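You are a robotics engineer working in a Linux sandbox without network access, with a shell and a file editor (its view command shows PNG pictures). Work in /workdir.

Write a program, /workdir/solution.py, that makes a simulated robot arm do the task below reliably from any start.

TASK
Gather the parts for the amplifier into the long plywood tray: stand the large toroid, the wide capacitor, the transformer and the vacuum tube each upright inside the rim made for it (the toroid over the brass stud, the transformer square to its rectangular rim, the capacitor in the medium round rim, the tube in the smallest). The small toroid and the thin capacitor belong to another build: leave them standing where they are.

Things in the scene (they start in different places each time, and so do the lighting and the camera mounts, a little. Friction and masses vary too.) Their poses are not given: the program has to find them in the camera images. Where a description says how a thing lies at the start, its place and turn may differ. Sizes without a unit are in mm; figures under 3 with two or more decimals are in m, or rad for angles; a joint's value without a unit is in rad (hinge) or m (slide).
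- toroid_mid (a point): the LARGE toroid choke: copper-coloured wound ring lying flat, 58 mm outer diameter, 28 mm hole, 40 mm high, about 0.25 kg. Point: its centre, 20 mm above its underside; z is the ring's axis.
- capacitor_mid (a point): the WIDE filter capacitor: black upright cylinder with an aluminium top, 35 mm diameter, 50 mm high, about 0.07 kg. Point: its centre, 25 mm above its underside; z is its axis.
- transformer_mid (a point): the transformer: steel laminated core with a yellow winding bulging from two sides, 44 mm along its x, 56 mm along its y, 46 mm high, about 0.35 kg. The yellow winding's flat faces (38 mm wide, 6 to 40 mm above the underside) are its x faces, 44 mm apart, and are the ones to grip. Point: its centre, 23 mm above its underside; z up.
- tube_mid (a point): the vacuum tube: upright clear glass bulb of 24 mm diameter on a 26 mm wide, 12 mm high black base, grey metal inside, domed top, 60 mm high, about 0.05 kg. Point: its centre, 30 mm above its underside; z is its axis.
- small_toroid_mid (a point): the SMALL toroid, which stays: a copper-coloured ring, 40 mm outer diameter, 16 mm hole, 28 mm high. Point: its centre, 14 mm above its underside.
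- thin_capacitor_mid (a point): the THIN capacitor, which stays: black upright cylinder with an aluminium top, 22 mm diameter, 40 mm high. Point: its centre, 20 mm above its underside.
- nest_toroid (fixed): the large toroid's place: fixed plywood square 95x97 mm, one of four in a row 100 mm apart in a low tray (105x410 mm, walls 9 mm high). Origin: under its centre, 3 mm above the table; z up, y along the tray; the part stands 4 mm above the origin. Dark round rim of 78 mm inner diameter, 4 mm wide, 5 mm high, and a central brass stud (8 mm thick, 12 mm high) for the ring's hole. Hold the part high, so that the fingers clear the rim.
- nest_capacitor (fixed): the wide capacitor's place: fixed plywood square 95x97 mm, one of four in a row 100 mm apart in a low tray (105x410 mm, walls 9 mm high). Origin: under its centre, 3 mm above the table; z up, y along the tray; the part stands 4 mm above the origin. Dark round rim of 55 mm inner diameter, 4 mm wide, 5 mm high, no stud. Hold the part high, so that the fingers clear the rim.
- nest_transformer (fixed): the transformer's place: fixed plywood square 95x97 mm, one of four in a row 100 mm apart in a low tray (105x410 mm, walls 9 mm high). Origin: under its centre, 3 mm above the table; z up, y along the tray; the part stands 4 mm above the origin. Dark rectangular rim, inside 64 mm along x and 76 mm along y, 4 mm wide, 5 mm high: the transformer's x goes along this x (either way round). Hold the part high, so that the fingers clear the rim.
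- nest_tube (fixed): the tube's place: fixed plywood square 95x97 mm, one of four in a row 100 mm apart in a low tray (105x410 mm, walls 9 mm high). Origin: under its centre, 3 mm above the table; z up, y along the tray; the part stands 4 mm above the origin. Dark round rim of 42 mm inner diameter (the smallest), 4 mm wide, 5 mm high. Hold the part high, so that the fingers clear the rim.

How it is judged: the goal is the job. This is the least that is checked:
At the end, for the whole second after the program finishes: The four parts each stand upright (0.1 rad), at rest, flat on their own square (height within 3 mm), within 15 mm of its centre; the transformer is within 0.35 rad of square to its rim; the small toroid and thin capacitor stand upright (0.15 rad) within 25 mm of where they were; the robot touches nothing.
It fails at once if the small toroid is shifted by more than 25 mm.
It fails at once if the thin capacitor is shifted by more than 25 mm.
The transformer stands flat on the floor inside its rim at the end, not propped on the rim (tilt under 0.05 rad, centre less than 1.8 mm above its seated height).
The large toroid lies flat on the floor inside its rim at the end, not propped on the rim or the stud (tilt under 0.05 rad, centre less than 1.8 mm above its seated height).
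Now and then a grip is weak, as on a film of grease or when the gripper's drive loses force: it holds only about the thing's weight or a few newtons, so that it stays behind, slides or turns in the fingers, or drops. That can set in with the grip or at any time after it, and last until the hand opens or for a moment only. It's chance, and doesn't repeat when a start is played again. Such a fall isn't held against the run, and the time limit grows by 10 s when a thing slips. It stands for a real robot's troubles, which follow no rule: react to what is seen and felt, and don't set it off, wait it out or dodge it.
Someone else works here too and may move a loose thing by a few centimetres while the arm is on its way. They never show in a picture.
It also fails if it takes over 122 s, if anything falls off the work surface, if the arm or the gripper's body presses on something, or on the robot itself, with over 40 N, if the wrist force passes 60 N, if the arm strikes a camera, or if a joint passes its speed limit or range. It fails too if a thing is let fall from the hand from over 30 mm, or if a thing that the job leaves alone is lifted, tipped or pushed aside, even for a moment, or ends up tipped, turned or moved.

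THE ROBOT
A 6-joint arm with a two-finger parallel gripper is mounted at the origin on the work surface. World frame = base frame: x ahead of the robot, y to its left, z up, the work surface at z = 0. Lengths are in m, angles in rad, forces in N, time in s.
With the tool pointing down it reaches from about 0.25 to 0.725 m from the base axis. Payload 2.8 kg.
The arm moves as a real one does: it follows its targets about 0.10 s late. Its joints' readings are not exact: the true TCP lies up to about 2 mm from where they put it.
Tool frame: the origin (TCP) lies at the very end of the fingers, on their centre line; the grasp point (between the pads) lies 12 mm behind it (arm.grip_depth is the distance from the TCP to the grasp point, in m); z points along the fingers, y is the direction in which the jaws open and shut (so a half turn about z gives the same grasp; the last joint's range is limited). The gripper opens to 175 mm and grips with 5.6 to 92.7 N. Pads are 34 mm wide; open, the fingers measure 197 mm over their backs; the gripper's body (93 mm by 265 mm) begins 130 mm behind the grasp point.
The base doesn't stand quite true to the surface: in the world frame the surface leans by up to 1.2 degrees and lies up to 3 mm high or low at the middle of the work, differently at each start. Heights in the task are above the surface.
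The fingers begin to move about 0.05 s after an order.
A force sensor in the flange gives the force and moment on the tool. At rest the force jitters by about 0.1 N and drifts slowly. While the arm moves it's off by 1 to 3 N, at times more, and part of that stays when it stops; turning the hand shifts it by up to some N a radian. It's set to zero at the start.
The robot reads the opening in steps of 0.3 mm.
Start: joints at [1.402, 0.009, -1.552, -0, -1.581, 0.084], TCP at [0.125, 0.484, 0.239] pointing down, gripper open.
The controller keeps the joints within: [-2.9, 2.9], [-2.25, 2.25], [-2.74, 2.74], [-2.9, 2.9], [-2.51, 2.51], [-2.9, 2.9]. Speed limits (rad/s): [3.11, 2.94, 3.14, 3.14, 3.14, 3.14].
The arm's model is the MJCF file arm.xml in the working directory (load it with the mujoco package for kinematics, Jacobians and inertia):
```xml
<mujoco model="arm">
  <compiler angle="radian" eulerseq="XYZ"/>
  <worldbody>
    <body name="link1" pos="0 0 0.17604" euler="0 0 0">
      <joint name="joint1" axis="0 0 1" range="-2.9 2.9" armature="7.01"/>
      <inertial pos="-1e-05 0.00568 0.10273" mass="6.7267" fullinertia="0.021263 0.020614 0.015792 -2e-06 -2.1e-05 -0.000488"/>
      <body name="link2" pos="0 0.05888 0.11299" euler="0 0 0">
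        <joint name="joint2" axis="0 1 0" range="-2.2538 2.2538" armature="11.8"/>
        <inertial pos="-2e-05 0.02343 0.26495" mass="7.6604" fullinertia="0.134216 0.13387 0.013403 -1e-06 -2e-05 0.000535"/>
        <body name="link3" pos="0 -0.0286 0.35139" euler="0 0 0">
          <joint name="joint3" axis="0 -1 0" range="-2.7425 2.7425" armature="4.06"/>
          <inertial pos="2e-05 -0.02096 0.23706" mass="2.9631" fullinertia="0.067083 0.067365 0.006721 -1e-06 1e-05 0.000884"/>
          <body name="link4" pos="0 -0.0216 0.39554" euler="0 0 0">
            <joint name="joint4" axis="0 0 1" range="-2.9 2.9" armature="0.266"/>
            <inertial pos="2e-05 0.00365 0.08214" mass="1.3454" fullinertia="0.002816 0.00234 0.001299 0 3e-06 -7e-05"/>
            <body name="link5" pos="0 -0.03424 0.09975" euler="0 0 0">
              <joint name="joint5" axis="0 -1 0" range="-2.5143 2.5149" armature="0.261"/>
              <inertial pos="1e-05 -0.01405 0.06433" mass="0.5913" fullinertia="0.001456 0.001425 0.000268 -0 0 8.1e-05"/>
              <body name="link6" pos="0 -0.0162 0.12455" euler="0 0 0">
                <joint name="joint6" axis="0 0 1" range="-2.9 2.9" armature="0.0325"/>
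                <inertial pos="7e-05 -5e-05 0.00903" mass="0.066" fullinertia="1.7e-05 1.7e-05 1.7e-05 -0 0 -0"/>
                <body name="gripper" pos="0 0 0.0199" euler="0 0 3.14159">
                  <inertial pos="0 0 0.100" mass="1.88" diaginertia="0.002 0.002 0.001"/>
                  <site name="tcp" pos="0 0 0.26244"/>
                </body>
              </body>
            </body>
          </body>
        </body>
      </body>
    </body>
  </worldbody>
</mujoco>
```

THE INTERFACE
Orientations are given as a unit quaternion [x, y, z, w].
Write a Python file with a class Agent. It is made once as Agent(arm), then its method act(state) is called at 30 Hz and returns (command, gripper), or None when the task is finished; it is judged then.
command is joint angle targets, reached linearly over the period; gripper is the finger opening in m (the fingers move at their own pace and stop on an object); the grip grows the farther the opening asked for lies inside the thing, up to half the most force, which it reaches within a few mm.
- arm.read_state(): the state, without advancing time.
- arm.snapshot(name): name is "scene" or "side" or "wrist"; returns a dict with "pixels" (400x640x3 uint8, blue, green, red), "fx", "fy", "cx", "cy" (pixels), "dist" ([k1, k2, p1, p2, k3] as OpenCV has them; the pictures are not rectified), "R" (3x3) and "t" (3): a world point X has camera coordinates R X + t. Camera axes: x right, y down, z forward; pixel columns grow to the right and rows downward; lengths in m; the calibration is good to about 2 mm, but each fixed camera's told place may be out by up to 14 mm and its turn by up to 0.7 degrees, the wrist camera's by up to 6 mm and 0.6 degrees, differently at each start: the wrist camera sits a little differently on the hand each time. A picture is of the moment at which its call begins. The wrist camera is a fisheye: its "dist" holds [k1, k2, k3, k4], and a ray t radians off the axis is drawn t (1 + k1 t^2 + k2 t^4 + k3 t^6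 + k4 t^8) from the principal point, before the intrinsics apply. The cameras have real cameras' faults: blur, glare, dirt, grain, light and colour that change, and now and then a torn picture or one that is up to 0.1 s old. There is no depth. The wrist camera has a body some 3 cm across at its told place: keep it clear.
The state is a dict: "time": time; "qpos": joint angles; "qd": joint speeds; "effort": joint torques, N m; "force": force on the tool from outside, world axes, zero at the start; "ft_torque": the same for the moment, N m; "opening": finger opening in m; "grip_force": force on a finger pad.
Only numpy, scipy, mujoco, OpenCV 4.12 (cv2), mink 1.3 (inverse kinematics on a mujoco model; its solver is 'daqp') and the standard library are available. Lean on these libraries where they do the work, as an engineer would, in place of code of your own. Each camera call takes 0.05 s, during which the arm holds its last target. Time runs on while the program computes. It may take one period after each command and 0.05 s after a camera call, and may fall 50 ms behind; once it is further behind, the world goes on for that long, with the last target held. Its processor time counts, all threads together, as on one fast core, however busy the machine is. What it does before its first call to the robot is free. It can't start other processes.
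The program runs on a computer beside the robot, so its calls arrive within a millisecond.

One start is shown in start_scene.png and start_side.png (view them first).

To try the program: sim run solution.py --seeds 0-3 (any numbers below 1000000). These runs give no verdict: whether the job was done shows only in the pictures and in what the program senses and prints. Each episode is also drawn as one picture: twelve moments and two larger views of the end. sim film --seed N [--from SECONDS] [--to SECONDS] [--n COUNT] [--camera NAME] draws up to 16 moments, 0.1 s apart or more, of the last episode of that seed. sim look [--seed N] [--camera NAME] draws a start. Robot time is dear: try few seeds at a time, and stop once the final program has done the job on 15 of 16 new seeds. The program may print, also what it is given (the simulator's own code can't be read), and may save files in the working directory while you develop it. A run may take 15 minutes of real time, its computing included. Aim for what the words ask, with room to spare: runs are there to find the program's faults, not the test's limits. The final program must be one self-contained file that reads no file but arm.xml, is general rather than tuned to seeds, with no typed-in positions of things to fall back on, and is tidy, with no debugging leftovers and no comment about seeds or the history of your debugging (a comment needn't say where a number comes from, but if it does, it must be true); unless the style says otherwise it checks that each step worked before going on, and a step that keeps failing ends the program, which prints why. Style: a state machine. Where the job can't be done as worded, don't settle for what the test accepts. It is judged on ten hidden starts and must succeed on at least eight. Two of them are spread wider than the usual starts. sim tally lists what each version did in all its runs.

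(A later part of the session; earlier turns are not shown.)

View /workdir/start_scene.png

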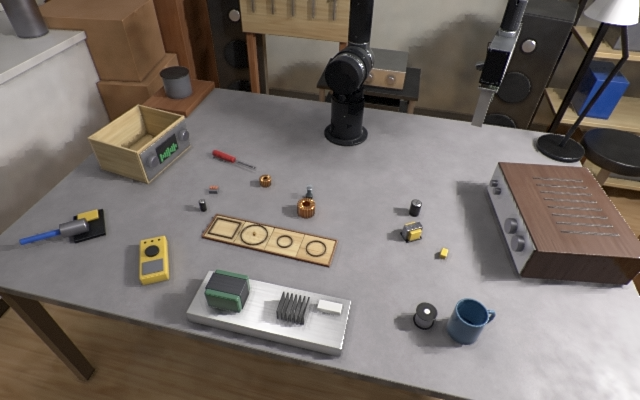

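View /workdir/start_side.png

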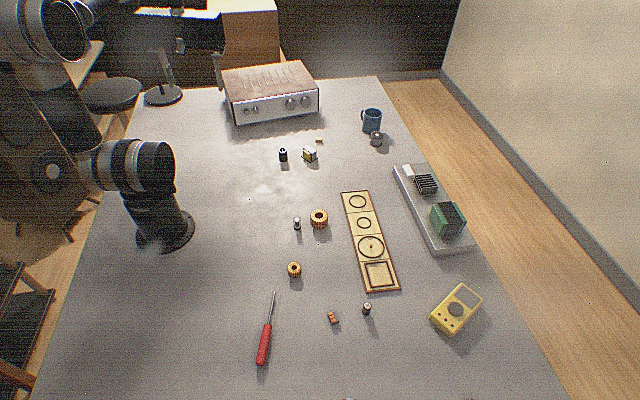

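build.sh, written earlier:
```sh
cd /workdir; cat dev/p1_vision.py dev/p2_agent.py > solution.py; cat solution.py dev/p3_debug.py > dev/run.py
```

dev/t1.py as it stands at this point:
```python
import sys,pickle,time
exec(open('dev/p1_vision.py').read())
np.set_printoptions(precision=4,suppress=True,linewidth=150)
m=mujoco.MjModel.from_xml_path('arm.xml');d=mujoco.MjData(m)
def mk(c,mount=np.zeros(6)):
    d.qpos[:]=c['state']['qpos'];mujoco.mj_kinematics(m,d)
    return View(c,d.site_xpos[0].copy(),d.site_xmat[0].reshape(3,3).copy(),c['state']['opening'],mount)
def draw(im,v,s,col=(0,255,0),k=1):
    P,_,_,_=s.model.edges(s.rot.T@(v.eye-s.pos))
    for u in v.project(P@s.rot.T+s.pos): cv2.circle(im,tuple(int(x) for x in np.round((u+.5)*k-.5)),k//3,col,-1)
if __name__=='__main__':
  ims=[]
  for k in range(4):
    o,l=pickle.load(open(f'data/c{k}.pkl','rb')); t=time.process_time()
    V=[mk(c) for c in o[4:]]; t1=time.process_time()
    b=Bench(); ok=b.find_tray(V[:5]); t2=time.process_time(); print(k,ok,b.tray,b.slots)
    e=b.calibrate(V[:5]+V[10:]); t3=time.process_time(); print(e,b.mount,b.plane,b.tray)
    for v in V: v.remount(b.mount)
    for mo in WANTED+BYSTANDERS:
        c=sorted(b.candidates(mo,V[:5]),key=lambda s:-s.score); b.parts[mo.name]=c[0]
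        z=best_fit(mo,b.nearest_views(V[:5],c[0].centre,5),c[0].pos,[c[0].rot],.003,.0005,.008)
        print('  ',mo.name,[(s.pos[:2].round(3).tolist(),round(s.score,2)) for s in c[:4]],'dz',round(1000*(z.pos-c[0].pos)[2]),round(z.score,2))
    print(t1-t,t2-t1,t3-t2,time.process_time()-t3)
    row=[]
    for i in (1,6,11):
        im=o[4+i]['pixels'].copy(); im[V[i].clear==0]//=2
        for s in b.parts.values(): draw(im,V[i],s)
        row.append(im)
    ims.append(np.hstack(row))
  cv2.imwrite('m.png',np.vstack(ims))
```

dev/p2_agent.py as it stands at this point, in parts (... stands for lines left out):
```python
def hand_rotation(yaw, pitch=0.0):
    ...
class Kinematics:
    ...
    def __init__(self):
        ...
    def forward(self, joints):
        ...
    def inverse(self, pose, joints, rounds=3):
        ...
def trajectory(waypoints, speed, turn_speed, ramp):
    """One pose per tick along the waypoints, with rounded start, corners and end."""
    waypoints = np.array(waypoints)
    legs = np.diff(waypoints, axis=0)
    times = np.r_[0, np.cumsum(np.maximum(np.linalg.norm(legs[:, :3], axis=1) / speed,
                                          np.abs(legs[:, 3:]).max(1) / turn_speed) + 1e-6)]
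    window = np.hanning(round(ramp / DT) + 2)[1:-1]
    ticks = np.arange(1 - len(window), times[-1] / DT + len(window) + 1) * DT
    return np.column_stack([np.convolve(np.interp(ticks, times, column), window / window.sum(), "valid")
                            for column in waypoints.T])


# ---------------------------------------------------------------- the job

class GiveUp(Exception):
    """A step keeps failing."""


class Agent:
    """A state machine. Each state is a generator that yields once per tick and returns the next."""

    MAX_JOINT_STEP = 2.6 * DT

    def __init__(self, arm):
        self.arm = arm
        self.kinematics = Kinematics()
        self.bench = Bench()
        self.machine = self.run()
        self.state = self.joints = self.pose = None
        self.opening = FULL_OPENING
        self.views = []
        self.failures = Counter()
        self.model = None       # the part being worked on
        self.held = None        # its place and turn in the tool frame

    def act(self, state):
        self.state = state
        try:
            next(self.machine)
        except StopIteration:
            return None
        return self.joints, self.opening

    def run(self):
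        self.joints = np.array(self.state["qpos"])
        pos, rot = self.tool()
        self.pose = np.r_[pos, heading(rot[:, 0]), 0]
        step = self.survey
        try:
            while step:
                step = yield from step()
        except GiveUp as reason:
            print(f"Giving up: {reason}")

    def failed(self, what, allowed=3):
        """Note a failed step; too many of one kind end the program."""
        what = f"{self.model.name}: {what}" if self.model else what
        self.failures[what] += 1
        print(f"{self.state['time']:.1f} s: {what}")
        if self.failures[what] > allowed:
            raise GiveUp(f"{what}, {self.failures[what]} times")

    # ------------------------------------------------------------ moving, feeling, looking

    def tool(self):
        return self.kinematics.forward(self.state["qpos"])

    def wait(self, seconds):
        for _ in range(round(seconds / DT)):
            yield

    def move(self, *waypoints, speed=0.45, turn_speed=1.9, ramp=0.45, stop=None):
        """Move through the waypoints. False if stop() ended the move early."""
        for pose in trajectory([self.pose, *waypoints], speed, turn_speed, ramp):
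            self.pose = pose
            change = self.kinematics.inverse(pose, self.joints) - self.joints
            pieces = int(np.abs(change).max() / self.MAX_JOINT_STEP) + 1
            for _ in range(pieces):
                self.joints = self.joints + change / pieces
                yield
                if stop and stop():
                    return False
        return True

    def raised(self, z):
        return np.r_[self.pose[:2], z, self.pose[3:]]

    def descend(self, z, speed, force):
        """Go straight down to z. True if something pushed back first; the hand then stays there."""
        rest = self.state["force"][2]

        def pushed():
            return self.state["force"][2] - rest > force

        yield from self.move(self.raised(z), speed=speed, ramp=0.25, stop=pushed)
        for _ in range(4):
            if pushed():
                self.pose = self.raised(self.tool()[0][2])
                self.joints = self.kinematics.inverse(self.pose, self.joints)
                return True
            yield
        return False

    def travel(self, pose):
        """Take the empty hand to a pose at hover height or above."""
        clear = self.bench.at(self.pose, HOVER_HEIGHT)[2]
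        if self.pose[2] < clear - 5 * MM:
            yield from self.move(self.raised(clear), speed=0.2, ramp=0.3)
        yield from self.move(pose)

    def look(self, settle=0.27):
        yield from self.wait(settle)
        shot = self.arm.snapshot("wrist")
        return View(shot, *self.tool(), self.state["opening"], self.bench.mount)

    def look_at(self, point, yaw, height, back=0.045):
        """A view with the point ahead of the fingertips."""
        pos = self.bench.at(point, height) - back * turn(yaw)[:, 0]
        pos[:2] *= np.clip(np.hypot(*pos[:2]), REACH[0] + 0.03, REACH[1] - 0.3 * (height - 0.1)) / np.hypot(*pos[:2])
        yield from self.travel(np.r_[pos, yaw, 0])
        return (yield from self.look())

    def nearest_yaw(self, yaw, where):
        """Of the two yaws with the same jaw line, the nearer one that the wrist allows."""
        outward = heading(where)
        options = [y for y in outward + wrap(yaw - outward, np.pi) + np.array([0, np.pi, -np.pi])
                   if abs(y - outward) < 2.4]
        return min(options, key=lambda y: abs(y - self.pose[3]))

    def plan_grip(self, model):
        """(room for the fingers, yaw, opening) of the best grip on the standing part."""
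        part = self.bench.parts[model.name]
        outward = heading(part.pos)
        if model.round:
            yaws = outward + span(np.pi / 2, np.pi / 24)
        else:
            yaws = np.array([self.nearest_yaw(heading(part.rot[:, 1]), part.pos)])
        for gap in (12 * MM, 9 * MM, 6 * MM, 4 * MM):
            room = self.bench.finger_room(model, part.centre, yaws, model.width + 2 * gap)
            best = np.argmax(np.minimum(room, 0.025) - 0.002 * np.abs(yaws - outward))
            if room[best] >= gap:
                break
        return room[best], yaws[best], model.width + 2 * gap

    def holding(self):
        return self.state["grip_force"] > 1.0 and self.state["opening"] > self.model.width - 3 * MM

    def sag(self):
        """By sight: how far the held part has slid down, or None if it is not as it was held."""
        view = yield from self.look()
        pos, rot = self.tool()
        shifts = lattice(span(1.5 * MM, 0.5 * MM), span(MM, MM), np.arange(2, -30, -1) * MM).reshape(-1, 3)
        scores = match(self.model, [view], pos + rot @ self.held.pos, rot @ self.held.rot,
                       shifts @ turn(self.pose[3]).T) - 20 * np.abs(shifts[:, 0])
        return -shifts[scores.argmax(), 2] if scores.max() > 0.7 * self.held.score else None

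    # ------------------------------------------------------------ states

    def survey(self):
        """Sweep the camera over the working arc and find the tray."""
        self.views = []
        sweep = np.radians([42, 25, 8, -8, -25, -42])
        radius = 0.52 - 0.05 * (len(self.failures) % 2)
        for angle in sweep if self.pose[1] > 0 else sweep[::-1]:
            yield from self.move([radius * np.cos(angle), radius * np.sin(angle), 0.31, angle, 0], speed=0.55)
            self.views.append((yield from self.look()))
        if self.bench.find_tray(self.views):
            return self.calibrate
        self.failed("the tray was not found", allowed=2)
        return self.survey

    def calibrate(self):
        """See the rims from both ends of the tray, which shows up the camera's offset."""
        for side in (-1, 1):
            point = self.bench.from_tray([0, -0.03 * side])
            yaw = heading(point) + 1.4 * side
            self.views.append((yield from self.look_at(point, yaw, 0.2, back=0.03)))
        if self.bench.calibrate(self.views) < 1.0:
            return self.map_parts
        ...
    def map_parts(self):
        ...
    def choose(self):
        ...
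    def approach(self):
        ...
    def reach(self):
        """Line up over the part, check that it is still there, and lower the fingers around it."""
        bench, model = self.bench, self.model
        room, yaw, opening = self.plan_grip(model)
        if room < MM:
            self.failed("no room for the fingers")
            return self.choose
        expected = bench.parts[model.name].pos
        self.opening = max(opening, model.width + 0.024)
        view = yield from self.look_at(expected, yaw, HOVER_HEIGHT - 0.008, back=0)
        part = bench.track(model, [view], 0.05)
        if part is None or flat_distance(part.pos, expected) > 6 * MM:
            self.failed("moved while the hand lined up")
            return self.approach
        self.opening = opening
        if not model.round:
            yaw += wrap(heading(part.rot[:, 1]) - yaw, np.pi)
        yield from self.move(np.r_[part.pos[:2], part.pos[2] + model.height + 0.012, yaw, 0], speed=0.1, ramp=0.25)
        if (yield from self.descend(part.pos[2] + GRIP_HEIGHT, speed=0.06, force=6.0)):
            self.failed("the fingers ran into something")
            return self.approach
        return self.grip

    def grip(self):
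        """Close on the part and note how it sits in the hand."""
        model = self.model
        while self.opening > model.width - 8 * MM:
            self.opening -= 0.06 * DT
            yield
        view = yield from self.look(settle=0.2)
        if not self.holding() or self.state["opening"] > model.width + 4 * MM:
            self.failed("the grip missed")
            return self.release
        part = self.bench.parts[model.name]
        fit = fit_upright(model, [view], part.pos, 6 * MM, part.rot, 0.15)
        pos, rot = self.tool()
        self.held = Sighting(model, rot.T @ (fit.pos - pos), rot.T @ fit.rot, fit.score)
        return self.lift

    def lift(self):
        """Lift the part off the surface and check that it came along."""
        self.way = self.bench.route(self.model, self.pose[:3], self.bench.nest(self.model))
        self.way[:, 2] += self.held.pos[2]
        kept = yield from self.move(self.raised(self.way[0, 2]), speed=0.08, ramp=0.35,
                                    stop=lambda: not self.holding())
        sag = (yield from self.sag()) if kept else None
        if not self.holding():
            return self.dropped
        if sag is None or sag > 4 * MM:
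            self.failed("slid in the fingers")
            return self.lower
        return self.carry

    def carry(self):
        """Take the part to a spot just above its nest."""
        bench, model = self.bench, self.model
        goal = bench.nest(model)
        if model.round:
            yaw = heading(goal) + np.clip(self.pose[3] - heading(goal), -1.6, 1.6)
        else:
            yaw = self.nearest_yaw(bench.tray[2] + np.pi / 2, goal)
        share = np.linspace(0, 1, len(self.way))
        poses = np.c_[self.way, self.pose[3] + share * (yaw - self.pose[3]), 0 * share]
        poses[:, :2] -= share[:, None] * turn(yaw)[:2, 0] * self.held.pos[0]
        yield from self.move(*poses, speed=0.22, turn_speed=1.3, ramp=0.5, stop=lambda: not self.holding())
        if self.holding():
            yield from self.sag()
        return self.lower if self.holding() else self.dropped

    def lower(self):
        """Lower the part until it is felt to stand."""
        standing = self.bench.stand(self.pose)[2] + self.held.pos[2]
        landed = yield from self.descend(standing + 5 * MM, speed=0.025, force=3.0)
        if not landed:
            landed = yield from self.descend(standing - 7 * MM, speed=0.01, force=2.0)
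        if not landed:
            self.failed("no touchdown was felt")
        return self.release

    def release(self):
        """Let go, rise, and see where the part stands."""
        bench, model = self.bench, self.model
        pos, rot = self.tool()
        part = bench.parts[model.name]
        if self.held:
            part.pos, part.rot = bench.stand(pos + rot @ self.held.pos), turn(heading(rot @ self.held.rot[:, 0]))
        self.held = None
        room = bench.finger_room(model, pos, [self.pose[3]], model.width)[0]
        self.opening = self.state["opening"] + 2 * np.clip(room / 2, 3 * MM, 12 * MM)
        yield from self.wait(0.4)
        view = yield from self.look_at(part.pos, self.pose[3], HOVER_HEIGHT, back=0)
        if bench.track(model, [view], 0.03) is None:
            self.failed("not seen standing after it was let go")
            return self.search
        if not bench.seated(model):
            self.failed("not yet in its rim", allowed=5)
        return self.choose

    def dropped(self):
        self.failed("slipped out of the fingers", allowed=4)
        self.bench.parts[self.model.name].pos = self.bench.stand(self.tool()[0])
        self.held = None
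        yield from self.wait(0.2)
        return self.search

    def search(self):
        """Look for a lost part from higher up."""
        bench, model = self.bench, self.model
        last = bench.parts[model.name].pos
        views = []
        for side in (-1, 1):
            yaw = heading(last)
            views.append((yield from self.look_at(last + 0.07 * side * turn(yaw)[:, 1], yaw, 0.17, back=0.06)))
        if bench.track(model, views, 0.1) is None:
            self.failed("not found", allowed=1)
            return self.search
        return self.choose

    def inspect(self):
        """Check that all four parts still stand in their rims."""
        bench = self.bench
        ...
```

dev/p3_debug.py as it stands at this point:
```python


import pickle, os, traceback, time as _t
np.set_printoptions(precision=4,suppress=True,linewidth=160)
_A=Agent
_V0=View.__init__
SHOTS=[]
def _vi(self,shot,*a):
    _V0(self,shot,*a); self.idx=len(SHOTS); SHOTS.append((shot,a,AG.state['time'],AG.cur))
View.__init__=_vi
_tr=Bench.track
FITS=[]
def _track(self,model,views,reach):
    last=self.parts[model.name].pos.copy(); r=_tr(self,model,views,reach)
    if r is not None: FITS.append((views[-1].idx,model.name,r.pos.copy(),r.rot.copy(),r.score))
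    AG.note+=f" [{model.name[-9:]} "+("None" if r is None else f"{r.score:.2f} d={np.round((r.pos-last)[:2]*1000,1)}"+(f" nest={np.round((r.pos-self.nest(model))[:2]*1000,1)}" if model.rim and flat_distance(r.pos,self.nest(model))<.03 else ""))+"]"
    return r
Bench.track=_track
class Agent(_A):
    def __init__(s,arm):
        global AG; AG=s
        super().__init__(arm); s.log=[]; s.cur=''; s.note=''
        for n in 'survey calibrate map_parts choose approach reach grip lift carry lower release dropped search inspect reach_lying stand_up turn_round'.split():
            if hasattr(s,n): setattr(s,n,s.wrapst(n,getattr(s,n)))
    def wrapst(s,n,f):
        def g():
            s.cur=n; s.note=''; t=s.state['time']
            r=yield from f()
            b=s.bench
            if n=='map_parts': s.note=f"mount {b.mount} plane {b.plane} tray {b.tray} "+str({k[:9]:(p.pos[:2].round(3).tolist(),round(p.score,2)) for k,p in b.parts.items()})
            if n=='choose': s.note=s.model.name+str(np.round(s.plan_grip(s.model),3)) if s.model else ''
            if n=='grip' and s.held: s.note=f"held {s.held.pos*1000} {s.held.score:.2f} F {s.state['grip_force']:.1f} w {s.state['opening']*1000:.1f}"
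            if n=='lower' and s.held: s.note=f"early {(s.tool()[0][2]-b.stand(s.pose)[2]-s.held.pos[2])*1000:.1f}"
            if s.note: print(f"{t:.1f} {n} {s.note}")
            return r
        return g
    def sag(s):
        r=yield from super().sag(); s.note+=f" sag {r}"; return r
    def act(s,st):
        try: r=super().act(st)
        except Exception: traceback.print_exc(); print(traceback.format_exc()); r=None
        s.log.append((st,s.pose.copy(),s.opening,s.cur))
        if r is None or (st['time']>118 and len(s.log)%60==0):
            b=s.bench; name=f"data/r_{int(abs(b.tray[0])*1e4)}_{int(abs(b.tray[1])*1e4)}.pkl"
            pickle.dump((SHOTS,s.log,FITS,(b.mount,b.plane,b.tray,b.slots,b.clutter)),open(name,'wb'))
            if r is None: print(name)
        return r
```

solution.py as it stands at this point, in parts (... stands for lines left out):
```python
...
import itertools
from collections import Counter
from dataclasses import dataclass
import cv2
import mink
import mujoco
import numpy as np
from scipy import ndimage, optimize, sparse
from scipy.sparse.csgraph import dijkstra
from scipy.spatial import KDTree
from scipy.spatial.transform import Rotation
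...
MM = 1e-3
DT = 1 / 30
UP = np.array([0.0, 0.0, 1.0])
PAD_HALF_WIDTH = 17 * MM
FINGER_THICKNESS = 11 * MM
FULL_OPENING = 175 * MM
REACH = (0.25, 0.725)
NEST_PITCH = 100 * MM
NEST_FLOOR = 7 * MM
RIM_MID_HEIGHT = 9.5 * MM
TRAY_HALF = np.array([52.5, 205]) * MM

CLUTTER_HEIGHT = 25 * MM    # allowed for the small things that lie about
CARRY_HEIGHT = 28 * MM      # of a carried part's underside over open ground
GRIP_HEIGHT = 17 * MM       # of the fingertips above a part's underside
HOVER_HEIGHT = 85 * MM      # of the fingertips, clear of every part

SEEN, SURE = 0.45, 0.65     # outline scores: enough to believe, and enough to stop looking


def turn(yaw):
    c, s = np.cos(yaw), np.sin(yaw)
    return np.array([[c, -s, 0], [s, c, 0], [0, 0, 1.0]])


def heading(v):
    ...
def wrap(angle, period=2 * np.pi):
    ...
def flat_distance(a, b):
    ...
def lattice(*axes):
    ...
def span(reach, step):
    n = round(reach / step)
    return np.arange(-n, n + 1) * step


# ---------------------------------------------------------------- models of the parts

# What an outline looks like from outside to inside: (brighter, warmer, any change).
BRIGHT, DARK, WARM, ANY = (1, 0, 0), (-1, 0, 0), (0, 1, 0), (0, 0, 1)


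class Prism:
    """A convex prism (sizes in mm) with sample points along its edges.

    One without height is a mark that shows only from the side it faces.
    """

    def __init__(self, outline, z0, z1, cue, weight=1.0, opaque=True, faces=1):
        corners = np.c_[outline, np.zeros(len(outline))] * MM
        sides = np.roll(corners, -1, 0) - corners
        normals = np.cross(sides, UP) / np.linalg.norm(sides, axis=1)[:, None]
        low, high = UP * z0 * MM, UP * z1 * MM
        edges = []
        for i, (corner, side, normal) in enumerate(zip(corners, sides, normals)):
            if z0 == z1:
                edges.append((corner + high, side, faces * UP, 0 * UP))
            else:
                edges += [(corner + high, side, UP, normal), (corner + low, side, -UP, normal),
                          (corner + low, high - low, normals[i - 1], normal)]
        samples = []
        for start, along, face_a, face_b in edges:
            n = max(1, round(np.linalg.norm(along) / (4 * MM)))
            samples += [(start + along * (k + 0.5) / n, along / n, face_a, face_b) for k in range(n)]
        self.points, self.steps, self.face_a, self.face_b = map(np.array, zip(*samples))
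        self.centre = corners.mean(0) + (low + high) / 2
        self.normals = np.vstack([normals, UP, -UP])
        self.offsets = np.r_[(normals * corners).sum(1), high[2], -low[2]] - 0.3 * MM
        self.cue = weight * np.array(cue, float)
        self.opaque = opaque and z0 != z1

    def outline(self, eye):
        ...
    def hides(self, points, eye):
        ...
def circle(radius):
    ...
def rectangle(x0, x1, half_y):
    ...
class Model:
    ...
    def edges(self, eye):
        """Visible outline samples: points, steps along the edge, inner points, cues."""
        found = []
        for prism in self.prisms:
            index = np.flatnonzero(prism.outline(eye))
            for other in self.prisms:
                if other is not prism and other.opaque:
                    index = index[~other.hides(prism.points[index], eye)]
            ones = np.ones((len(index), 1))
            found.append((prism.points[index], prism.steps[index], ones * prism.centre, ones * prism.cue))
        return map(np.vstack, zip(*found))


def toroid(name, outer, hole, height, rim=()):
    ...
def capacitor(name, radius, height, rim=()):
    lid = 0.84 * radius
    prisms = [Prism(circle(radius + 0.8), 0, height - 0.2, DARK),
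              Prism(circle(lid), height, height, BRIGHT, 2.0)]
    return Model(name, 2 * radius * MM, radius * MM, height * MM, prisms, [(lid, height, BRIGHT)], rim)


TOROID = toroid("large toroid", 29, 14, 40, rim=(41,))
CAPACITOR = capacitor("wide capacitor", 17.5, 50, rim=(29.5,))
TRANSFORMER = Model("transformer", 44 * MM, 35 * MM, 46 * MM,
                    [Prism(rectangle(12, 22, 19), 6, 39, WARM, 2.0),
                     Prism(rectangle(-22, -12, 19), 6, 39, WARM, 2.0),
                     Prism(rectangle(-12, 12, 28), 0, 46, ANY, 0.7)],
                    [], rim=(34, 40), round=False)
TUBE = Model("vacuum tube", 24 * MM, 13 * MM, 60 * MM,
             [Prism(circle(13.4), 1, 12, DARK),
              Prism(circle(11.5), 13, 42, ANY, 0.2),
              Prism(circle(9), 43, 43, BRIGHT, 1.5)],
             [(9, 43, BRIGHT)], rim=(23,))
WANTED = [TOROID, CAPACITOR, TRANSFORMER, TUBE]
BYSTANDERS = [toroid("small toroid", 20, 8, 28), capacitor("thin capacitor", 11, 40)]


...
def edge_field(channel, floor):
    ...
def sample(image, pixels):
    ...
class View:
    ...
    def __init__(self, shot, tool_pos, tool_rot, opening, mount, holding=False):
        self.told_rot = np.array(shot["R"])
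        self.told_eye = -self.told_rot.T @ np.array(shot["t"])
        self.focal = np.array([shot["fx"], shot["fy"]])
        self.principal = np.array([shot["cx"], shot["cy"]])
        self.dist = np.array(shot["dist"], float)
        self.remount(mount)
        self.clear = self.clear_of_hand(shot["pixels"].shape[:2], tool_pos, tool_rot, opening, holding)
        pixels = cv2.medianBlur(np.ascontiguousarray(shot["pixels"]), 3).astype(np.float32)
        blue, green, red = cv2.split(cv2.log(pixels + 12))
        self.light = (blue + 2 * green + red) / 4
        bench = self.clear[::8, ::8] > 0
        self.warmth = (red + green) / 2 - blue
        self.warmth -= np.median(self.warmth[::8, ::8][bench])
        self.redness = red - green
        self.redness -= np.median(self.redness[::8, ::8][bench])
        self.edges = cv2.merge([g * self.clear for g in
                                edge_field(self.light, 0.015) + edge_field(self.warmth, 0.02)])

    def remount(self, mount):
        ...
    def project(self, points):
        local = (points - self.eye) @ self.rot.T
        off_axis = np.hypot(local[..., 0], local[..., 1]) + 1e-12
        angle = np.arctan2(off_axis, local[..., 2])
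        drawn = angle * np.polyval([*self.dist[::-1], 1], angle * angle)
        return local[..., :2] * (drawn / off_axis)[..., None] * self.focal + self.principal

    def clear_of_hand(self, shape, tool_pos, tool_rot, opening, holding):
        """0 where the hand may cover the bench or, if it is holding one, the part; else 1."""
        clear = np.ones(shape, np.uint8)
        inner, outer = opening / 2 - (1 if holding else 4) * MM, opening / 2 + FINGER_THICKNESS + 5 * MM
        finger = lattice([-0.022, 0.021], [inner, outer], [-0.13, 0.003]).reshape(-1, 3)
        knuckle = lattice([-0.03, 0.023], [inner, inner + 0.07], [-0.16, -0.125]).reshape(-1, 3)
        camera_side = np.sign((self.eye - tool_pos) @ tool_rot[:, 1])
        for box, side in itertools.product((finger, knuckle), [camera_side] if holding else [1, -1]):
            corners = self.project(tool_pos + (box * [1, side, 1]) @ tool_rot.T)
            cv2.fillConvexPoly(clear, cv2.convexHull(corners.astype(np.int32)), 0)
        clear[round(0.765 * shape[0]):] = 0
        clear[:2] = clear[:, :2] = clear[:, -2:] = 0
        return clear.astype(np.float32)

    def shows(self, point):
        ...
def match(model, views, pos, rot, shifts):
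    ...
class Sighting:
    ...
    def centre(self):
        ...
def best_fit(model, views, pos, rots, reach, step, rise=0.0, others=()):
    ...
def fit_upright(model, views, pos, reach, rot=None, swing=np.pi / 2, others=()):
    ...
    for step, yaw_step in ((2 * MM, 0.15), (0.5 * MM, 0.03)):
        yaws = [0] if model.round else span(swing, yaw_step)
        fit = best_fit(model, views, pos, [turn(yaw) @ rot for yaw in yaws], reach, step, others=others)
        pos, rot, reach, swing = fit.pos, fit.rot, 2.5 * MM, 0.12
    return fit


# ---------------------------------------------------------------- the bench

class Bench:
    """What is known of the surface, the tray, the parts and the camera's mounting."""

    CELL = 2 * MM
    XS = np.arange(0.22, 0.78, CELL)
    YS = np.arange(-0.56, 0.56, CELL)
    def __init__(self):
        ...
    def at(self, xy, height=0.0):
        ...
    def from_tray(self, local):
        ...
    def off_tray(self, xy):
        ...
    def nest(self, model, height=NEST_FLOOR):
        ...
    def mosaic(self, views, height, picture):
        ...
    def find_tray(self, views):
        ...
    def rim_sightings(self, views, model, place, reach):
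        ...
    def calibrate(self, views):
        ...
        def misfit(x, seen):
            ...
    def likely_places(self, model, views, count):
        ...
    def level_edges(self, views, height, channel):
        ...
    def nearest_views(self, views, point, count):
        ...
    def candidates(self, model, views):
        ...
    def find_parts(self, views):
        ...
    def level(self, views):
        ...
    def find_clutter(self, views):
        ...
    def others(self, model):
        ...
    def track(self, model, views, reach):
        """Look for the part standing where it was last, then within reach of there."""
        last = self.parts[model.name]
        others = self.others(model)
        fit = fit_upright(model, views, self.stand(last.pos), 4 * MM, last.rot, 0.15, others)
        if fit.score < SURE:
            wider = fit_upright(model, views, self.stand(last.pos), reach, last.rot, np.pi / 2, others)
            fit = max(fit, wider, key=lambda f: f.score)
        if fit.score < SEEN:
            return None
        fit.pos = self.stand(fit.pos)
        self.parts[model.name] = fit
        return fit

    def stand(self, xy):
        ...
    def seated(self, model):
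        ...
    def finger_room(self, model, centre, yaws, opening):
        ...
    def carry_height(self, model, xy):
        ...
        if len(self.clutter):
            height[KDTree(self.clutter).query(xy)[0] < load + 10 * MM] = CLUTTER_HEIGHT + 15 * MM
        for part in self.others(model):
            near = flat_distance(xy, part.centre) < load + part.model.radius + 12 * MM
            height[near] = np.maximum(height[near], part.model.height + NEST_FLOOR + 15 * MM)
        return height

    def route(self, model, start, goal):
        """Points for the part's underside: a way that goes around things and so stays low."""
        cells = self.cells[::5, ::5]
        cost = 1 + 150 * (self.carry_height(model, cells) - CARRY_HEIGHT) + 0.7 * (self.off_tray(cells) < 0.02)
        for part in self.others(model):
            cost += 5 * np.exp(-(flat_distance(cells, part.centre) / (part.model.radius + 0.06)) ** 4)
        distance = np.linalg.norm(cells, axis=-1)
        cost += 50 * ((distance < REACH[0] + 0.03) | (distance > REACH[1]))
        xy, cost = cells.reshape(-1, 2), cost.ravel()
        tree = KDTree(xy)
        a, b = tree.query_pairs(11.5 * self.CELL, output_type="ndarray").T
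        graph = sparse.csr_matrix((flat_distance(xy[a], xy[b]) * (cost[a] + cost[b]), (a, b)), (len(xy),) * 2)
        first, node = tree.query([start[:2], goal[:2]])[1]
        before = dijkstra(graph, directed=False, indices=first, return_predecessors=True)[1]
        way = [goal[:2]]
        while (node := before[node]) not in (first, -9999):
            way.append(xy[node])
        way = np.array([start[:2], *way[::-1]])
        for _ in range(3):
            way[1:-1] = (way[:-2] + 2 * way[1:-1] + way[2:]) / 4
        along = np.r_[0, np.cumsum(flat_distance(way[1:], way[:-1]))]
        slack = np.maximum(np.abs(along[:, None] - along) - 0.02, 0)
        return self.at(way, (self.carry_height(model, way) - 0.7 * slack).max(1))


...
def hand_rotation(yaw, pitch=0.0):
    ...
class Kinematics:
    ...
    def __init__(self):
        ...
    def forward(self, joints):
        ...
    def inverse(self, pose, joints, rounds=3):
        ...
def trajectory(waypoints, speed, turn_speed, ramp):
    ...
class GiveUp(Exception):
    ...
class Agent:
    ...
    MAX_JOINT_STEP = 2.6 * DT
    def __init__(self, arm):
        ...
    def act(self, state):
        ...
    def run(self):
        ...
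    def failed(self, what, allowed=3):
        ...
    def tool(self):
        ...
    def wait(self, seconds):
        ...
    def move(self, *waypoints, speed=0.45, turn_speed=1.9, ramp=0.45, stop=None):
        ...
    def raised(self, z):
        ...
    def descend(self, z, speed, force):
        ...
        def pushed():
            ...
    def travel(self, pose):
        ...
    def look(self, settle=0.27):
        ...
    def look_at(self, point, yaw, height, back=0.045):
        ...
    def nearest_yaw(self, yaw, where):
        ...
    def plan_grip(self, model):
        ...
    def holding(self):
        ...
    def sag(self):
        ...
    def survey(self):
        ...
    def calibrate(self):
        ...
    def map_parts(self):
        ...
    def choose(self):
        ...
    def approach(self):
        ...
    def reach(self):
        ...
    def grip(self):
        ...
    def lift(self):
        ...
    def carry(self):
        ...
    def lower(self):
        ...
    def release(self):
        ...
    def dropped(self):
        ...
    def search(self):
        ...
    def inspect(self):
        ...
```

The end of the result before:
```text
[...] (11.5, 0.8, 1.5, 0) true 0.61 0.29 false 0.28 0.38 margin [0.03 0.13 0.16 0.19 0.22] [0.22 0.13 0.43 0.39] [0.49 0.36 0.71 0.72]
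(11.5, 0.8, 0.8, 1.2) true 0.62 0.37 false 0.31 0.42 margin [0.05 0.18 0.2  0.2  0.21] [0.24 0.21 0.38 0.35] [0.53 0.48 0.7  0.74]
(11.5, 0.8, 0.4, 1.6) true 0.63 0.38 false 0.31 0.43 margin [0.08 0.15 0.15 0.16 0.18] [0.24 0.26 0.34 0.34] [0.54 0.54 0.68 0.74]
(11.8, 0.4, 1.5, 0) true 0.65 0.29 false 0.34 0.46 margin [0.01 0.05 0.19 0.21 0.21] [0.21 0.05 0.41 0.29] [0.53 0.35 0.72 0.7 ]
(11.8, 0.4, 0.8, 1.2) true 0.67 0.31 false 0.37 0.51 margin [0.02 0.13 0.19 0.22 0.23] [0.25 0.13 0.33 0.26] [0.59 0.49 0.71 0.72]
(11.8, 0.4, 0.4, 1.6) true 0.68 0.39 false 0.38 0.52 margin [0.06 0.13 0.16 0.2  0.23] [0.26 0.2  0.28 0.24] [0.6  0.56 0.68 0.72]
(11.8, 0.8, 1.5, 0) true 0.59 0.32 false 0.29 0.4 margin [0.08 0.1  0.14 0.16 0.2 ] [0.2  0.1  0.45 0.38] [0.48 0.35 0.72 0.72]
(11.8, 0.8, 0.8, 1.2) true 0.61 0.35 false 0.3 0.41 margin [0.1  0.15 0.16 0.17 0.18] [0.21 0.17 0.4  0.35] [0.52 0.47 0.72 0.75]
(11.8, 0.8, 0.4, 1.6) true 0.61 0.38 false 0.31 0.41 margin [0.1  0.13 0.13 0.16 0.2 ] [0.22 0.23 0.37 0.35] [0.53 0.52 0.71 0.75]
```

```bash
cd /workdir; python - <<'E'
s=open('dev/p1_vision.py').read()
def rep(a,b):
    global s
    assert a in s,a
    s=s.replace(a,b)
rep('''    One without height is a mark that shows only from the side it faces.
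''','''    One without height is a mark that shows only from the side it faces; with near=True
    only the half of it that is nearer to the eye counts.
''')
rep("opaque=True, faces=1):","opaque=True, faces=1, near=False):")
rep("faces * UP, 0 * UP))","faces * UP, -normal * near))")
rep('''[Prism(circle(13.4), 1, 12, DARK),
              Prism(circle(11.5), 13, 42, ANY, 0.2),
              Prism(circle(9), 43, 43, BRIGHT, 1.5)],''','''[Prism(circle(13.6), 1, 12, DARK, opaque=False),
              Prism(circle(11.5), 12, 50, BRIGHT, 0.7, opaque=False),
              Prism(circle(11.5), 13, 42, UNSEEN),
              Prism(circle(9), 43, 43, BRIGHT, 0.8),
              Prism(circle(9), 43, 43, BRIGHT, 1.2, near=True)],''')
rep("BRIGHT, DARK, WARM, ANY = (1, 0, 0), (-1, 0, 0), (0, 1, 0), (0, 0, 1)","BRIGHT, DARK, WARM, ANY, UNSEEN = (1, 0, 0), (-1, 0, 0), (0, 1, 0), (0, 0, 1), (0, 0, 0)")
rep("index = np.flatnonzero(prism.outline(eye))","index = np.flatnonzero(prism.outline(eye) & prism.cue.any())")
rep("edge_field(self.light, 0.015) + edge_field(self.warmth, 0.02)","edge_field(self.light, 0.007) + edge_field(self.warmth, 0.015)")
rep('''        if fit.score < SURE:
            wider = fit_upright(model, views, self.stand(last.pos), reach, last.rot, np.pi / 2, others)
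            fit = max(fit, wider, key=lambda f: f.score)
        if fit.score < SEEN:''','''        if fit.score < SURE:
            wider = fit_upright(model, views, self.stand(last.pos), reach, last.rot, np.pi / 2, others)
            if wider.score > max(fit.score, SEEN) + 0.04:
                fit = wider
        if fit.score < SEEN:''')
rep("SEEN, SURE = 0.45, 0.65","SEEN, SURE = 0.42, 0.8 ")
rep('''    def route(self''','''    def open_ground(self, model, xy):
        """Whether the part could be set down at xy."""
        return (self.carry_height(model, xy) <= CARRY_HEIGHT) & (self.off_tray(xy) > model.radius + 5 * MM)

    def route(self''')
rep('''# ---------------------------------------------------------------- the bench
''','''class Hold:
    """How a part sits in the hand, and how its top looked there when it was gripped."""

    SAGS = np.arange(-2, 34) * MM

    def __init__(self, model, pos, rot, view):
        self.pos, self.rot = pos, rot       # in the tool frame
        spots = lattice(span(model.radius, MM), span(model.width / 2 - 2 * MM, MM), [0]).reshape(-1, 3)
        self.spots = spots[np.linalg.norm(spots, axis=1) < model.radius] + pos + rot[:, 2] * model.height * 0.9
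        self.looks = self.appearance(view, np.zeros(1))[0]

    def appearance(self, view, sags):
        points = view.tool_pos + (self.spots + sags[:, None, None] * UP) @ view.tool_rot.T
        looks = sample(view.edges, view.project(points)).reshape(len(sags), -1)
        return looks / (np.linalg.norm(looks, axis=1, keepdims=True) + 1e-9)

    def sag(self, view):
        """How far the part has slid towards the fingertips; infinite if it looks quite different."""
        likeness = self.appearance(view, self.SAGS) @ self.looks
        return self.SAGS[likeness.argmax()] if likeness.max() > 0.35 else np.inf


# ---------------------------------------------------------------- the bench
''')
rep('''        self.remount(mount)
        self.clear = self.clear_of_hand(shot["pixels"].shape[:2], tool_pos, tool_rot, opening, holding)''','''        self.tool_pos, self.tool_rot = tool_pos, tool_rot
        self.remount(mount)
        self.clear = self.clear_of_hand(shot["pixels"].shape[:2], opening, holding)''')
rep("def clear_of_hand(self, shape, tool_pos, tool_rot, opening, holding)","def clear_of_hand(self, shape, opening, holding)")
rep("(self.eye - tool_pos) @ tool_rot[:, 1]","(self.eye - self.tool_pos) @ self.tool_rot[:, 1]")
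rep("self.project(tool_pos + (box * [1, side, 1]) @ tool_rot.T)","self.project(self.tool_pos + (box * [1, side, 1]) @ self.tool_rot.T)")
open('dev/p1_vision.py','w').write(s)

s=open('dev/p2_agent.py').read()
rep('''self.state["opening"], self.bench.mount)''','''self.state["opening"], self.bench.mount, self.holding())''')
a=s.index("    def holding(self):"); b=s.index("    # ------------------------------------------------------------ states")
s=s[:a]+'''    def holding(self):
        """Whether something as wide as the part keeps the closing fingers apart."""
        return (self.model is not None and self.opening < self.model.width
                and abs(self.state["opening"] - self.model.width) < 3.5 * MM)

    def firm(self):
        return self.holding() and self.state["grip_force"] > FIRM_GRIP

    def note_held_place(self):
        """Record the held part as standing where the hand is, and forget the hold."""
        if self.held:
            pos, rot = self.tool()
            part = self.bench.parts[self.model.name]
            part.pos = self.bench.stand(pos + rot @ self.held.pos)
            part.rot = turn(heading(rot @ self.held.rot[:, 0]))
        self.held = None

    def let_go(self):
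        """Open the fingers as far as the neighbours allow."""
        room = self.bench.finger_room(self.model, self.tool()[0], [self.pose[3]], self.model.width)[0]
        self.opening = max(self.state["opening"], self.model.width) + 2 * np.clip(room / 2, 3 * MM, 12 * MM)
        yield from self.wait(0.35)

    def set_down(self):
        """Lower the held part until it is felt to stand. False if it never was."""
        standing = self.bench.stand(self.pose)[2] + self.held.pos[2]
        return ((yield from self.descend(standing + 4 * MM, speed=0.03, force=3.0))
                or (yield from self.descend(standing - 6 * MM, speed=0.012, force=2.0)))

'''+s[b:]
rep("self.opening = max(opening, model.width + 0.024)","self.opening = model.width + 0.05")
rep("speed=0.1, ramp=0.25)\n","speed=0.1, ramp=0.25)\n        yield from self.wait((self.state[\"opening\"] - opening) / 0.2)\n")
a=s.index("    def grip(self):"); b=s.index("    def search(self):")
s=s[:a]+'''    def grip(self):
        """Close on the part and note how it sits in the hand."""
        model = self.model
        while self.opening > model.width - 8 * MM:
            self.opening -= 0.06 * DT
            yield
        view = yield from self.look(settle=0.2)
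        if not self.holding():
            self.failed("the grip missed")
            return self.release
        if not self.firm():
            self.failed("the grip is weak", allowed=6)
            return self.regrip
        part = self.bench.parts[model.name]
        centred = view.tool_rot.T @ (part.pos - view.tool_pos) * [1, 0, 1]
        self.held = Hold(model, centred, hand_rotation(np.pi / 2), view)
        return self.lift

    def regrip(self):
        """Open around the standing part and take it afresh."""
        self.note_held_place()
        yield from self.let_go()
        z = self.bench.parts[self.model.name].pos[2] + GRIP_HEIGHT
        if abs(z - self.pose[2]) > 2 * MM:
            yield from self.move(self.raised(z), speed=0.04, ramp=0.2)
        return self.grip

    def lift(self):
        """Lift the part off the surface and check that it came along."""
        self.way = self.bench.route(self.model, self.pose[:3], self.bench.nest(self.model))
        self.way[:, 2] += self.held.pos[2]
        if not (yield from self.move(self.raised(self.way[0, 2]), speed=0.08, ramp=0.35,
                                     stop=lambda: not self.firm())):
            return self.rescue
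        if self.held.sag((yield from self.look(settle=0.15))) > 4 * MM:
            self.failed("slid in the fingers")
            return self.lower if self.holding() else self.dropped
        return self.carry if self.firm() else self.rescue

    def carry(self):
        """Take the part to a spot just above its nest."""
        bench, model = self.bench, self.model
        goal = bench.nest(model)
        if model.round:
            yaw = heading(goal) + np.clip(self.pose[3] - heading(goal), -1.6, 1.6)
        else:
            yaw = self.nearest_yaw(bench.tray[2] + np.pi / 2, goal)
        share = np.linspace(0, 1, len(self.way))
        poses = np.c_[self.way, self.pose[3] + share * (yaw - self.pose[3]), 0 * share]
        poses[:, :2] -= share[:, None] * turn(yaw)[:2, 0] * self.held.pos[0]

        def trouble():
            return not self.holding() or not self.firm() and bench.open_ground(model, self.pose[None, :2])[0]

        if not (yield from self.move(*poses, speed=0.2, turn_speed=1.3, ramp=0.5, stop=trouble)):
            return self.rescue
        yield from self.wait(0.15)
        return self.lower

    def rescue(self):
        """The grip is failing: put the part down before it falls."""
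        if self.holding():
            self.failed("the grip is weak", allowed=6)
            yield from self.set_down()
        return self.regrip if self.holding() else self.dropped

    def lower(self):
        if not (yield from self.set_down()):
            self.failed("no touchdown was felt")
        return self.release if self.holding() else self.dropped

    def release(self):
        """Let go, rise, and see where the part stands."""
        bench, model = self.bench, self.model
        self.note_held_place()
        yield from self.let_go()
        yield from self.move(self.raised(bench.at(self.pose, HOVER_HEIGHT)[2]), speed=0.2, ramp=0.3)
        self.opening = model.width + 0.05
        view = yield from self.look_at(bench.parts[model.name].pos, self.pose[3], HOVER_HEIGHT, back=0.02)
        if bench.track(model, [view], 0.03) is None:
            self.failed("not seen standing after it was let go")
            return self.search
        if not bench.seated(model):
            self.failed("not yet in its rim", allowed=5)
        return self.choose

    def dropped(self):
        self.failed("slipped out of the fingers", allowed=4)
        self.note_held_place()
        yield from self.wait(0.2)
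        return self.search

'''+s[b:]
rep("self.held = None        # its place and turn in the tool frame","self.held = None        # its Hold, while it is in the hand\n        self.way = None         # the hand's way to the nest")
open('dev/p2_agent.py','w').write(s)
s=open('dev/p1_vision.py').read()
rep("\nSEEN, SURE","\nFIRM_GRIP = 20.0            # N on a pad; a sound grip gives about twice that\nSEEN, SURE")
open('dev/p1_vision.py','w').write(s)
s=open('dev/p3_debug.py').read()
rep('''    def sag(s):
        r=yield from super().sag(); s.note+=f" sag {r}"; return r
''','')
rep("class Agent(_A):",'''_sag=Hold.sag
def _s(self,view):
    r=_sag(self,view); l=self.appearance(view,self.SAGS)@self.looks; AG.note+=f" sag {r} like {l.max():.2f} far {l[12:].max():.2f}"; return r
Hold.sag=_s
class Agent(_A):''')
rep(" {s.held.score:.2f}","")
rep("dropped search","dropped rescue regrip search")
open('dev/p3_debug.py','w').write(s)
E
sh dev/build.sh; sim run dev/run.py --seeds 0-3
```

```text
seed 0: ran (25.87 s, 1.88 s of it while the program computed)
  peaks (forces smoothed over 0.04 s; joint_speed as a share of its limit): {'wrist_N': 4.07, 'joint_speed': 0.72}
  printed:
    11.5 map_parts mount [ 0.0011 -0.005  -0.0005 -0.0013 -0.0054 -0.0002] plane [ 0.0014 -0.0046  0.009 ] tray [ 0.6654 -0.0117 -0.0983] {'large tor': ([0.491, 0.47], 0.66), 'wide capa': ([0.577, 0.406], 0.71), 'transform': ([0.495, 0.068], 0.83), 'vacuum tu': ([0.562, 0.065], 0.61), 'small tor': ([0.471, 0.213], 0.98), 'thin capa': ([0.583, -0.358], 0.79)}
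    13.0 choose vacuum tube[ 0.02  -0.016  0.048]
    13.0 approach  [cuum tube 0.55 d=[ 0. -1.]] [ansformer 0.82 d=[0.5 0.5]]
    16.0 s: vacuum tube: moved while the hand lined up
    15.1 reach  [cuum tube None]
    16.0 approach  [cuum tube 0.54 d=[0. 0.]] [ansformer 0.82 d=[-0.5  0. ]]
    18.9 s: vacuum tube: moved while the hand lined up
    17.9 reach  [cuum tube None]
    18.9 approach  [cuum tube 0.54 d=[0. 0.]] [ansformer 0.81 d=[0. 0.]]
    21.7 s: vacuum tube: moved while the hand lined up
    20.7 reach  [cuum tube None]
    21.7 approach  [cuum tube 0.54 d=[0. 0.]] [ansformer 0.82 d=[ 0.5 -0.5]]
    24.5 s: vacuum tube: moved while the hand lined up
    Giving up: vacuum tube: moved while the hand lined up, 4 times
    data/r_6654_117.pkl
seed 1: ran (79.79 s, 1.96 s of it while the program computed)
  peaks (forces smoothed over 0.04 s; joint_speed as a share of its limit): {'wrist_N': 11.3, 'joint_speed': 0.7}
  printed:
    11.4 map_parts mount [ 0.0012 -0.0003  0.0004  0.0048 -0.004  -0.003 ] plane [ 0.0013 -0.0175 -0.0016] tray [ 0.6596 -0.0704  0.0874] {'large tor': ([0.446, 0.323], 1.01), 'wide capa': ([0.483, -0.006], 0.85), 'transform': ([0.523, -0.16], 0.9), 'vacuum tu': ([0.4, -0.145], 0.77), 'small tor': ([0.45, 0.411], 1.02), 'thin capa': ([0.436, -0.332], 0.67)}
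    12.9 choose transformer[0.063 1.091 0.068]
    13.0 approach  [ansformer 0.93 d=[1.5 0. ]] [capacitor 0.77 d=[2.  0.5]] [cuum tube 0.63 d=[1. 0.]]
    14.7 reach  [ansformer 0.95 d=[0.  0.5]]
    17.3 grip held [ 0.0735  0.     16.632 ] F 46.2 w 44.0
    18.1 lift  sag 0.0 like 0.95 far 0.41
    20.5 lower early 0.2
    22.1 release  [ansformer 0.90 d=[ 0.  -0.5] nest=[ 0.1 -0.1]]
    23.9 choose wide capacitor[ 0.085 -0.012  0.059]
    24.0 approach  [capacitor 0.83 d=[-0.5 -1. ]] [cuum tube 0.84 d=[0. 0.]]
    26.2 reach  [capacitor 0.83 d=[0. 0.]]
    28.9 grip held [ 0.2446 -0.     16.6594] F 46.3 w 34.3
    29.6 lift  sag 0.0 like 0.97 far 0.24
    32.1 lower early -0.1
    33.7 release  [capacitor 0.85 d=[-0.5 -0.5] nest=[-0.5 -0.5]]
    35.5 choose vacuum tube[ 0.141 -0.347  0.048]
    35.6 approach  [cuum tube 0.71 d=[ 0. -1.]] [capacitor 0.76 d=[1.5 0. ]]
    37.6 reach  [cuum tube 0.74 d=[0.5 0.5]]
    40.3 grip held [ 0.24   -0.     16.6922] F 46.3 w 23.0
    41.1 lift  sag 0.0 like 0.97 far 0.03
    44.8 lower early -0.0
    46.4 release  [cuum tube 0.62 d=[-1.  0.] nest=[-1.  0.]]
    48.2 choose large toroid[0.027 0.757 0.082]
    48.3 approach  [ge toroid 0.99 d=[0. 0.]] [ll toroid 0.99 d=[0.5 0.5]]
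    50.2 reach  [ge toroid 0.95 d=[-0.5  0. ]]
    52.9 grip held [ 0.2475  0.     16.6228] F 46.3 w 56.4
    53.6 lift  sag 0.0 like 0.88 far 0.27
    58.6 lower early -0.2
    60.2 release  [ge toroid 0.65 d=[-0.5  0. ] nest=[-0.5  0. ]]
    64.5 s: vacuum tube: gone from its rim
    62.1 inspect  [ge toroid 0.88 d=[ 1. -1.] nest=[ 0.5 -1. ]] [capacitor 0.77 d=[0.5 0. ] nest=[ 0.  -0.5]] [ansformer 0.84 d=[ 0.  -0.5] nest=[ 0.1 -0.6]] [cuum tube None]
    64.5 search  [cuum tube 0.53 d=[0. 0.] nest=[-1.  0.]]
    68.9 s: vacuum tube: gone from its rim
    66.5 inspect  [ge toroid 0.88 d=[0. 0.] nest=[ 0.5 -1. ]] [capacitor 0.77 d=[0. 0.] nest=[ 0.  -0.5]] [ansformer 0.83 d=[0. 0.] nest=[ 0.1 -0.6]] [cuum tube None]
    68.9 search  [cuum tube 0.53 d=[0. 0.] nest=[-1.  0.]]
    73.7 s: vacuum tube: gone from its rim
    71.3 inspect  [ge toroid 0.88 d=[0. 0.] nest=[ 0.5 -1. ]] [capacitor 0.78 d=[0. 0.] nest=[ 0.  -0.5]] [ansformer 0.83 d=[0. 0.] nest=[ 0.1 -0.6]] [cuum tube None]
    73.7 search  [cuum tube 0.54 d=[0.5 0. ] nest=[-0.5  0. ]]
    78.4 s: vacuum tube: gone from its rim
    Giving up: vacuum tube: gone from its rim, 4 times
    data/r_6596_703.pkl
seed 2: ran (69.08 s, 1.97 s of it while the program computed)
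  peaks (forces smoothed over 0.04 s; joint_speed as a share of its limit): {'wrist_N': 15.47, 'joint_speed': 0.66}; upsets: ['toroid was moved 19 mm at 25.3 s']
  printed:
    11.3 map_parts mount [ 0.0001  0.0026  0.0073 -0.0005 -0.0044 -0.0037] plane [-0.0011  0.0008  0.0117] tray [ 0.5211 -0.0716 -0.0839] {'large tor': ([0.557, 0.266], 0.96), 'wide capa': ([0.408, -0.138], 0.9), 'transform': ([0.546, -0.463], 0.92), 'vacuum tu': ([0.486, 0.37], 0.55), 'small tor': ([0.619, 0.378], 0.87), 'thin capa': ([0.462, -0.395], 0.72)}
    12.6 choose wide capacitor[ 0.026 -0.326  0.059]
    12.7 approach  [capacitor 0.89 d=[0. 0.]]
    14.8 reach  [capacitor 0.82 d=[-0.5  0. ]]
    17.4 grip held [ 0.2547 -0.     16.682 ] F 46.3 w 34.3
    18.2 lift  sag 0.0 like 0.97 far 0.07
    20.7 lower early 0.4
    22.3 release  [capacitor 0.77 d=[-0.5  0.5] nest=[-0.5  0.5]]
    24.1 choose large toroid[0.059 0.446 0.082]
    24.2 approach  [ge toroid 0.93 d=[15.5 -8.5]] [cuum tube 0.61 d=[-1.5  0.5]] [ll toroid 0.86 d=[-1.   1.5]]
    26.1 reach  [ge toroid 0.91 d=[-1.   0.5]]
    28.7 grip held [ 0.2488  0.     16.5848] F 46.3 w 57.5
    29.5 lift  sag 0.0 like 0.89 far 0.16
    33.5 lower early -0.9
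    35.2 release  [ge toroid 0.82 d=[0. 0.] nest=[-0.  -0.2]]
    37.0 choose transformer[0.049 1.181 0.068]
    37.1 approach  [ansformer 0.93 d=[0.  2.5]] [capacitor 0.84 d=[0.5 2.5]]
    39.2 reach  [ansformer 0.92 d=[0.  0.5]]
    41.9 grip held [ 0.0219  0.     16.5514] F 46.2 w 43.7
    42.6 lift  sag 0.0 like 0.96 far 0.54
    47.4 lower early 1.2
    49.0 release  [ansformer 0.88 d=[ 0. -1.] nest=[ 0.1 -1.1]]
    50.8 choose vacuum tube[0.082 0.653 0.048]
    50.9 approach  [cuum tube 0.61 d=[0. 0.]] [ll toroid 0.96 d=[ 0.5 -1.5]]
    52.8 reach  [cuum tube 0.67 d=[-0.5  0. ]]
    55.6 grip held [ 0.239   0.     16.6069] F 46.3 w 23.0
    56.3 lift  sag 0.0 like 0.94 far -0.04
    61.5 lower early -1.1
    63.2 release  [cuum tube 0.69 d=[-0.5 -0.5] nest=[-0.4 -0.3]]
    67.5 s: all four parts stand in their rims
    65.0 inspect  [ge toroid 0.88 d=[0.5 0. ] nest=[ 0.5 -0.2]] [capacitor 0.78 d=[ 1.  -0.5] nest=[ 0.5 -0. ]] [ansformer 0.73 d=[0.5 3. ] nest=[0.6 1.9]] [cuum tube 0.59 d=[ 0.  -0.5] nest=[-0.4 -0.8]]
    data/r_5210_715.pkl
seed 3: ran (67.51 s, 2.06 s of it while the program computed)
  peaks (forces smoothed over 0.04 s; joint_speed as a share of its limit): {'wrist_N': 10.03, 'joint_speed': 0.8}; upsets: ['toroid was moved 25 mm at 28.0 s']
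  printed:
    11.4 map_parts mount [ 0.0011 -0.0035  0.0019  0.     -0.002  -0.0001] plane [-0.002   0.0124  0.0051] tray [ 0.6749 -0.0976  0.0147] {'large tor': ([0.52, 0.252], 1.01), 'wide capa': ([0.557, 0.385], 0.82), 'transform': ([0.525, -0.036], 0.92), 'vacuum tu': ([0.493, -0.167], 0.71), 'small tor': ([0.411, -0.218], 0.97), 'thin capa': ([0.399, 0.219], 0.74)}
    12.8 choose vacuum tube[ 0.039 -0.327  0.048]
    12.9 approach  [cuum tube 0.66 d=[-0.5 -1. ]] [ansformer 0.86 d=[0.  0.5]]
    15.0 reach  [cuum tube 0.66 d=[0. 1.]]
    18.5 s: vacuum tube: the grip is weak
    18.9 grip held [ 0.2462 -0.     16.646 ] F 46.3 w 23.0
    19.6 lift  sag 0.0 like 0.98 far 0.27
    22.1 lower early 1.1
    23.7 release  [cuum tube 0.60 d=[0. 0.] nest=[0.1 0. ]]
    25.5 choose transformer[0.128 0.701 0.068]
    25.6 approach  [ansformer 0.94 d=[ 0.  -0.5]] [cuum tube 0.57 d=[ 0.5 -0.5] nest=[ 0.6 -0.5]]
    27.5 reach  [ansformer 0.95 d=[0. 0.]]
    30.1 grip held [ 0.1904  0.     16.6435] F 46.2 w 44.0
    30.8 lift  sag 0.0 like 0.96 far 0.52
    33.4 lower early 1.5
    34.9 release  [ansformer 0.90 d=[ 0.  -0.5] nest=[ 0.1 -0.4]]
    36.7 choose large toroid[0.072 0.451 0.082]
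    36.8 approach  [ge toroid 0.98 d=[-13.   22.5]] [capacitor 0.88 d=[0.  1.5]] [capacitor 0.74 d=[-1.   0.5]]
    38.7 reach  [ge toroid 0.95 d=[-0.5 -0.5]]
    41.3 grip held [ 0.2546  0.     16.6075] F 46.3 w 56.7
    42.0 lift  sag 0.0 like 0.83 far 0.22
    45.9 lower early 0.9
    47.4 release  [ge toroid 0.76 d=[-0.5 -0.5] nest=[-0.4 -0.3]]
    49.2 choose wide capacitor[0.198 0.606 0.059]
    49.3 approach  [capacitor 0.90 d=[-0.5 -1. ]]
    51.6 reach  [capacitor 0.84 d=[0. 0.]]
    54.3 grip held [ 0.2341  0.     16.5837] F 46.3 w 34.3
    55.0 lift  sag 0.0 like 0.97 far 0.19
    60.3 lower early 2.8
    61.7 release  [capacitor 0.72 d=[-1.  0.] nest=[-0.7 -0. ]]
    65.9 s: all four parts stand in their rims
    63.5 inspect  [ge toroid 0.83 d=[0.5 0. ] nest=[ 0.1 -0.3]] [capacitor 0.77 d=[ 1. -2.] nest=[ 0.3 -2. ]] [ansformer 0.80 d=[0.5 1. ] nest=[0.6 0.6]] [cuum tube 0.70 d=[-0.5  0. ] nest=[ 0.1 -0.5]]
    data/r_6749_975.pkl
seed 0 drawn, picture: /workdir/pics/film_12_0.png
seed 1 drawn, picture: /workdir/pics/film_12_1.png
seed 2 drawn, picture: /workdir/pics/film_12_2.png
seed 3 drawn, picture: /workdir/pics/film_12_3.png
4 run
```

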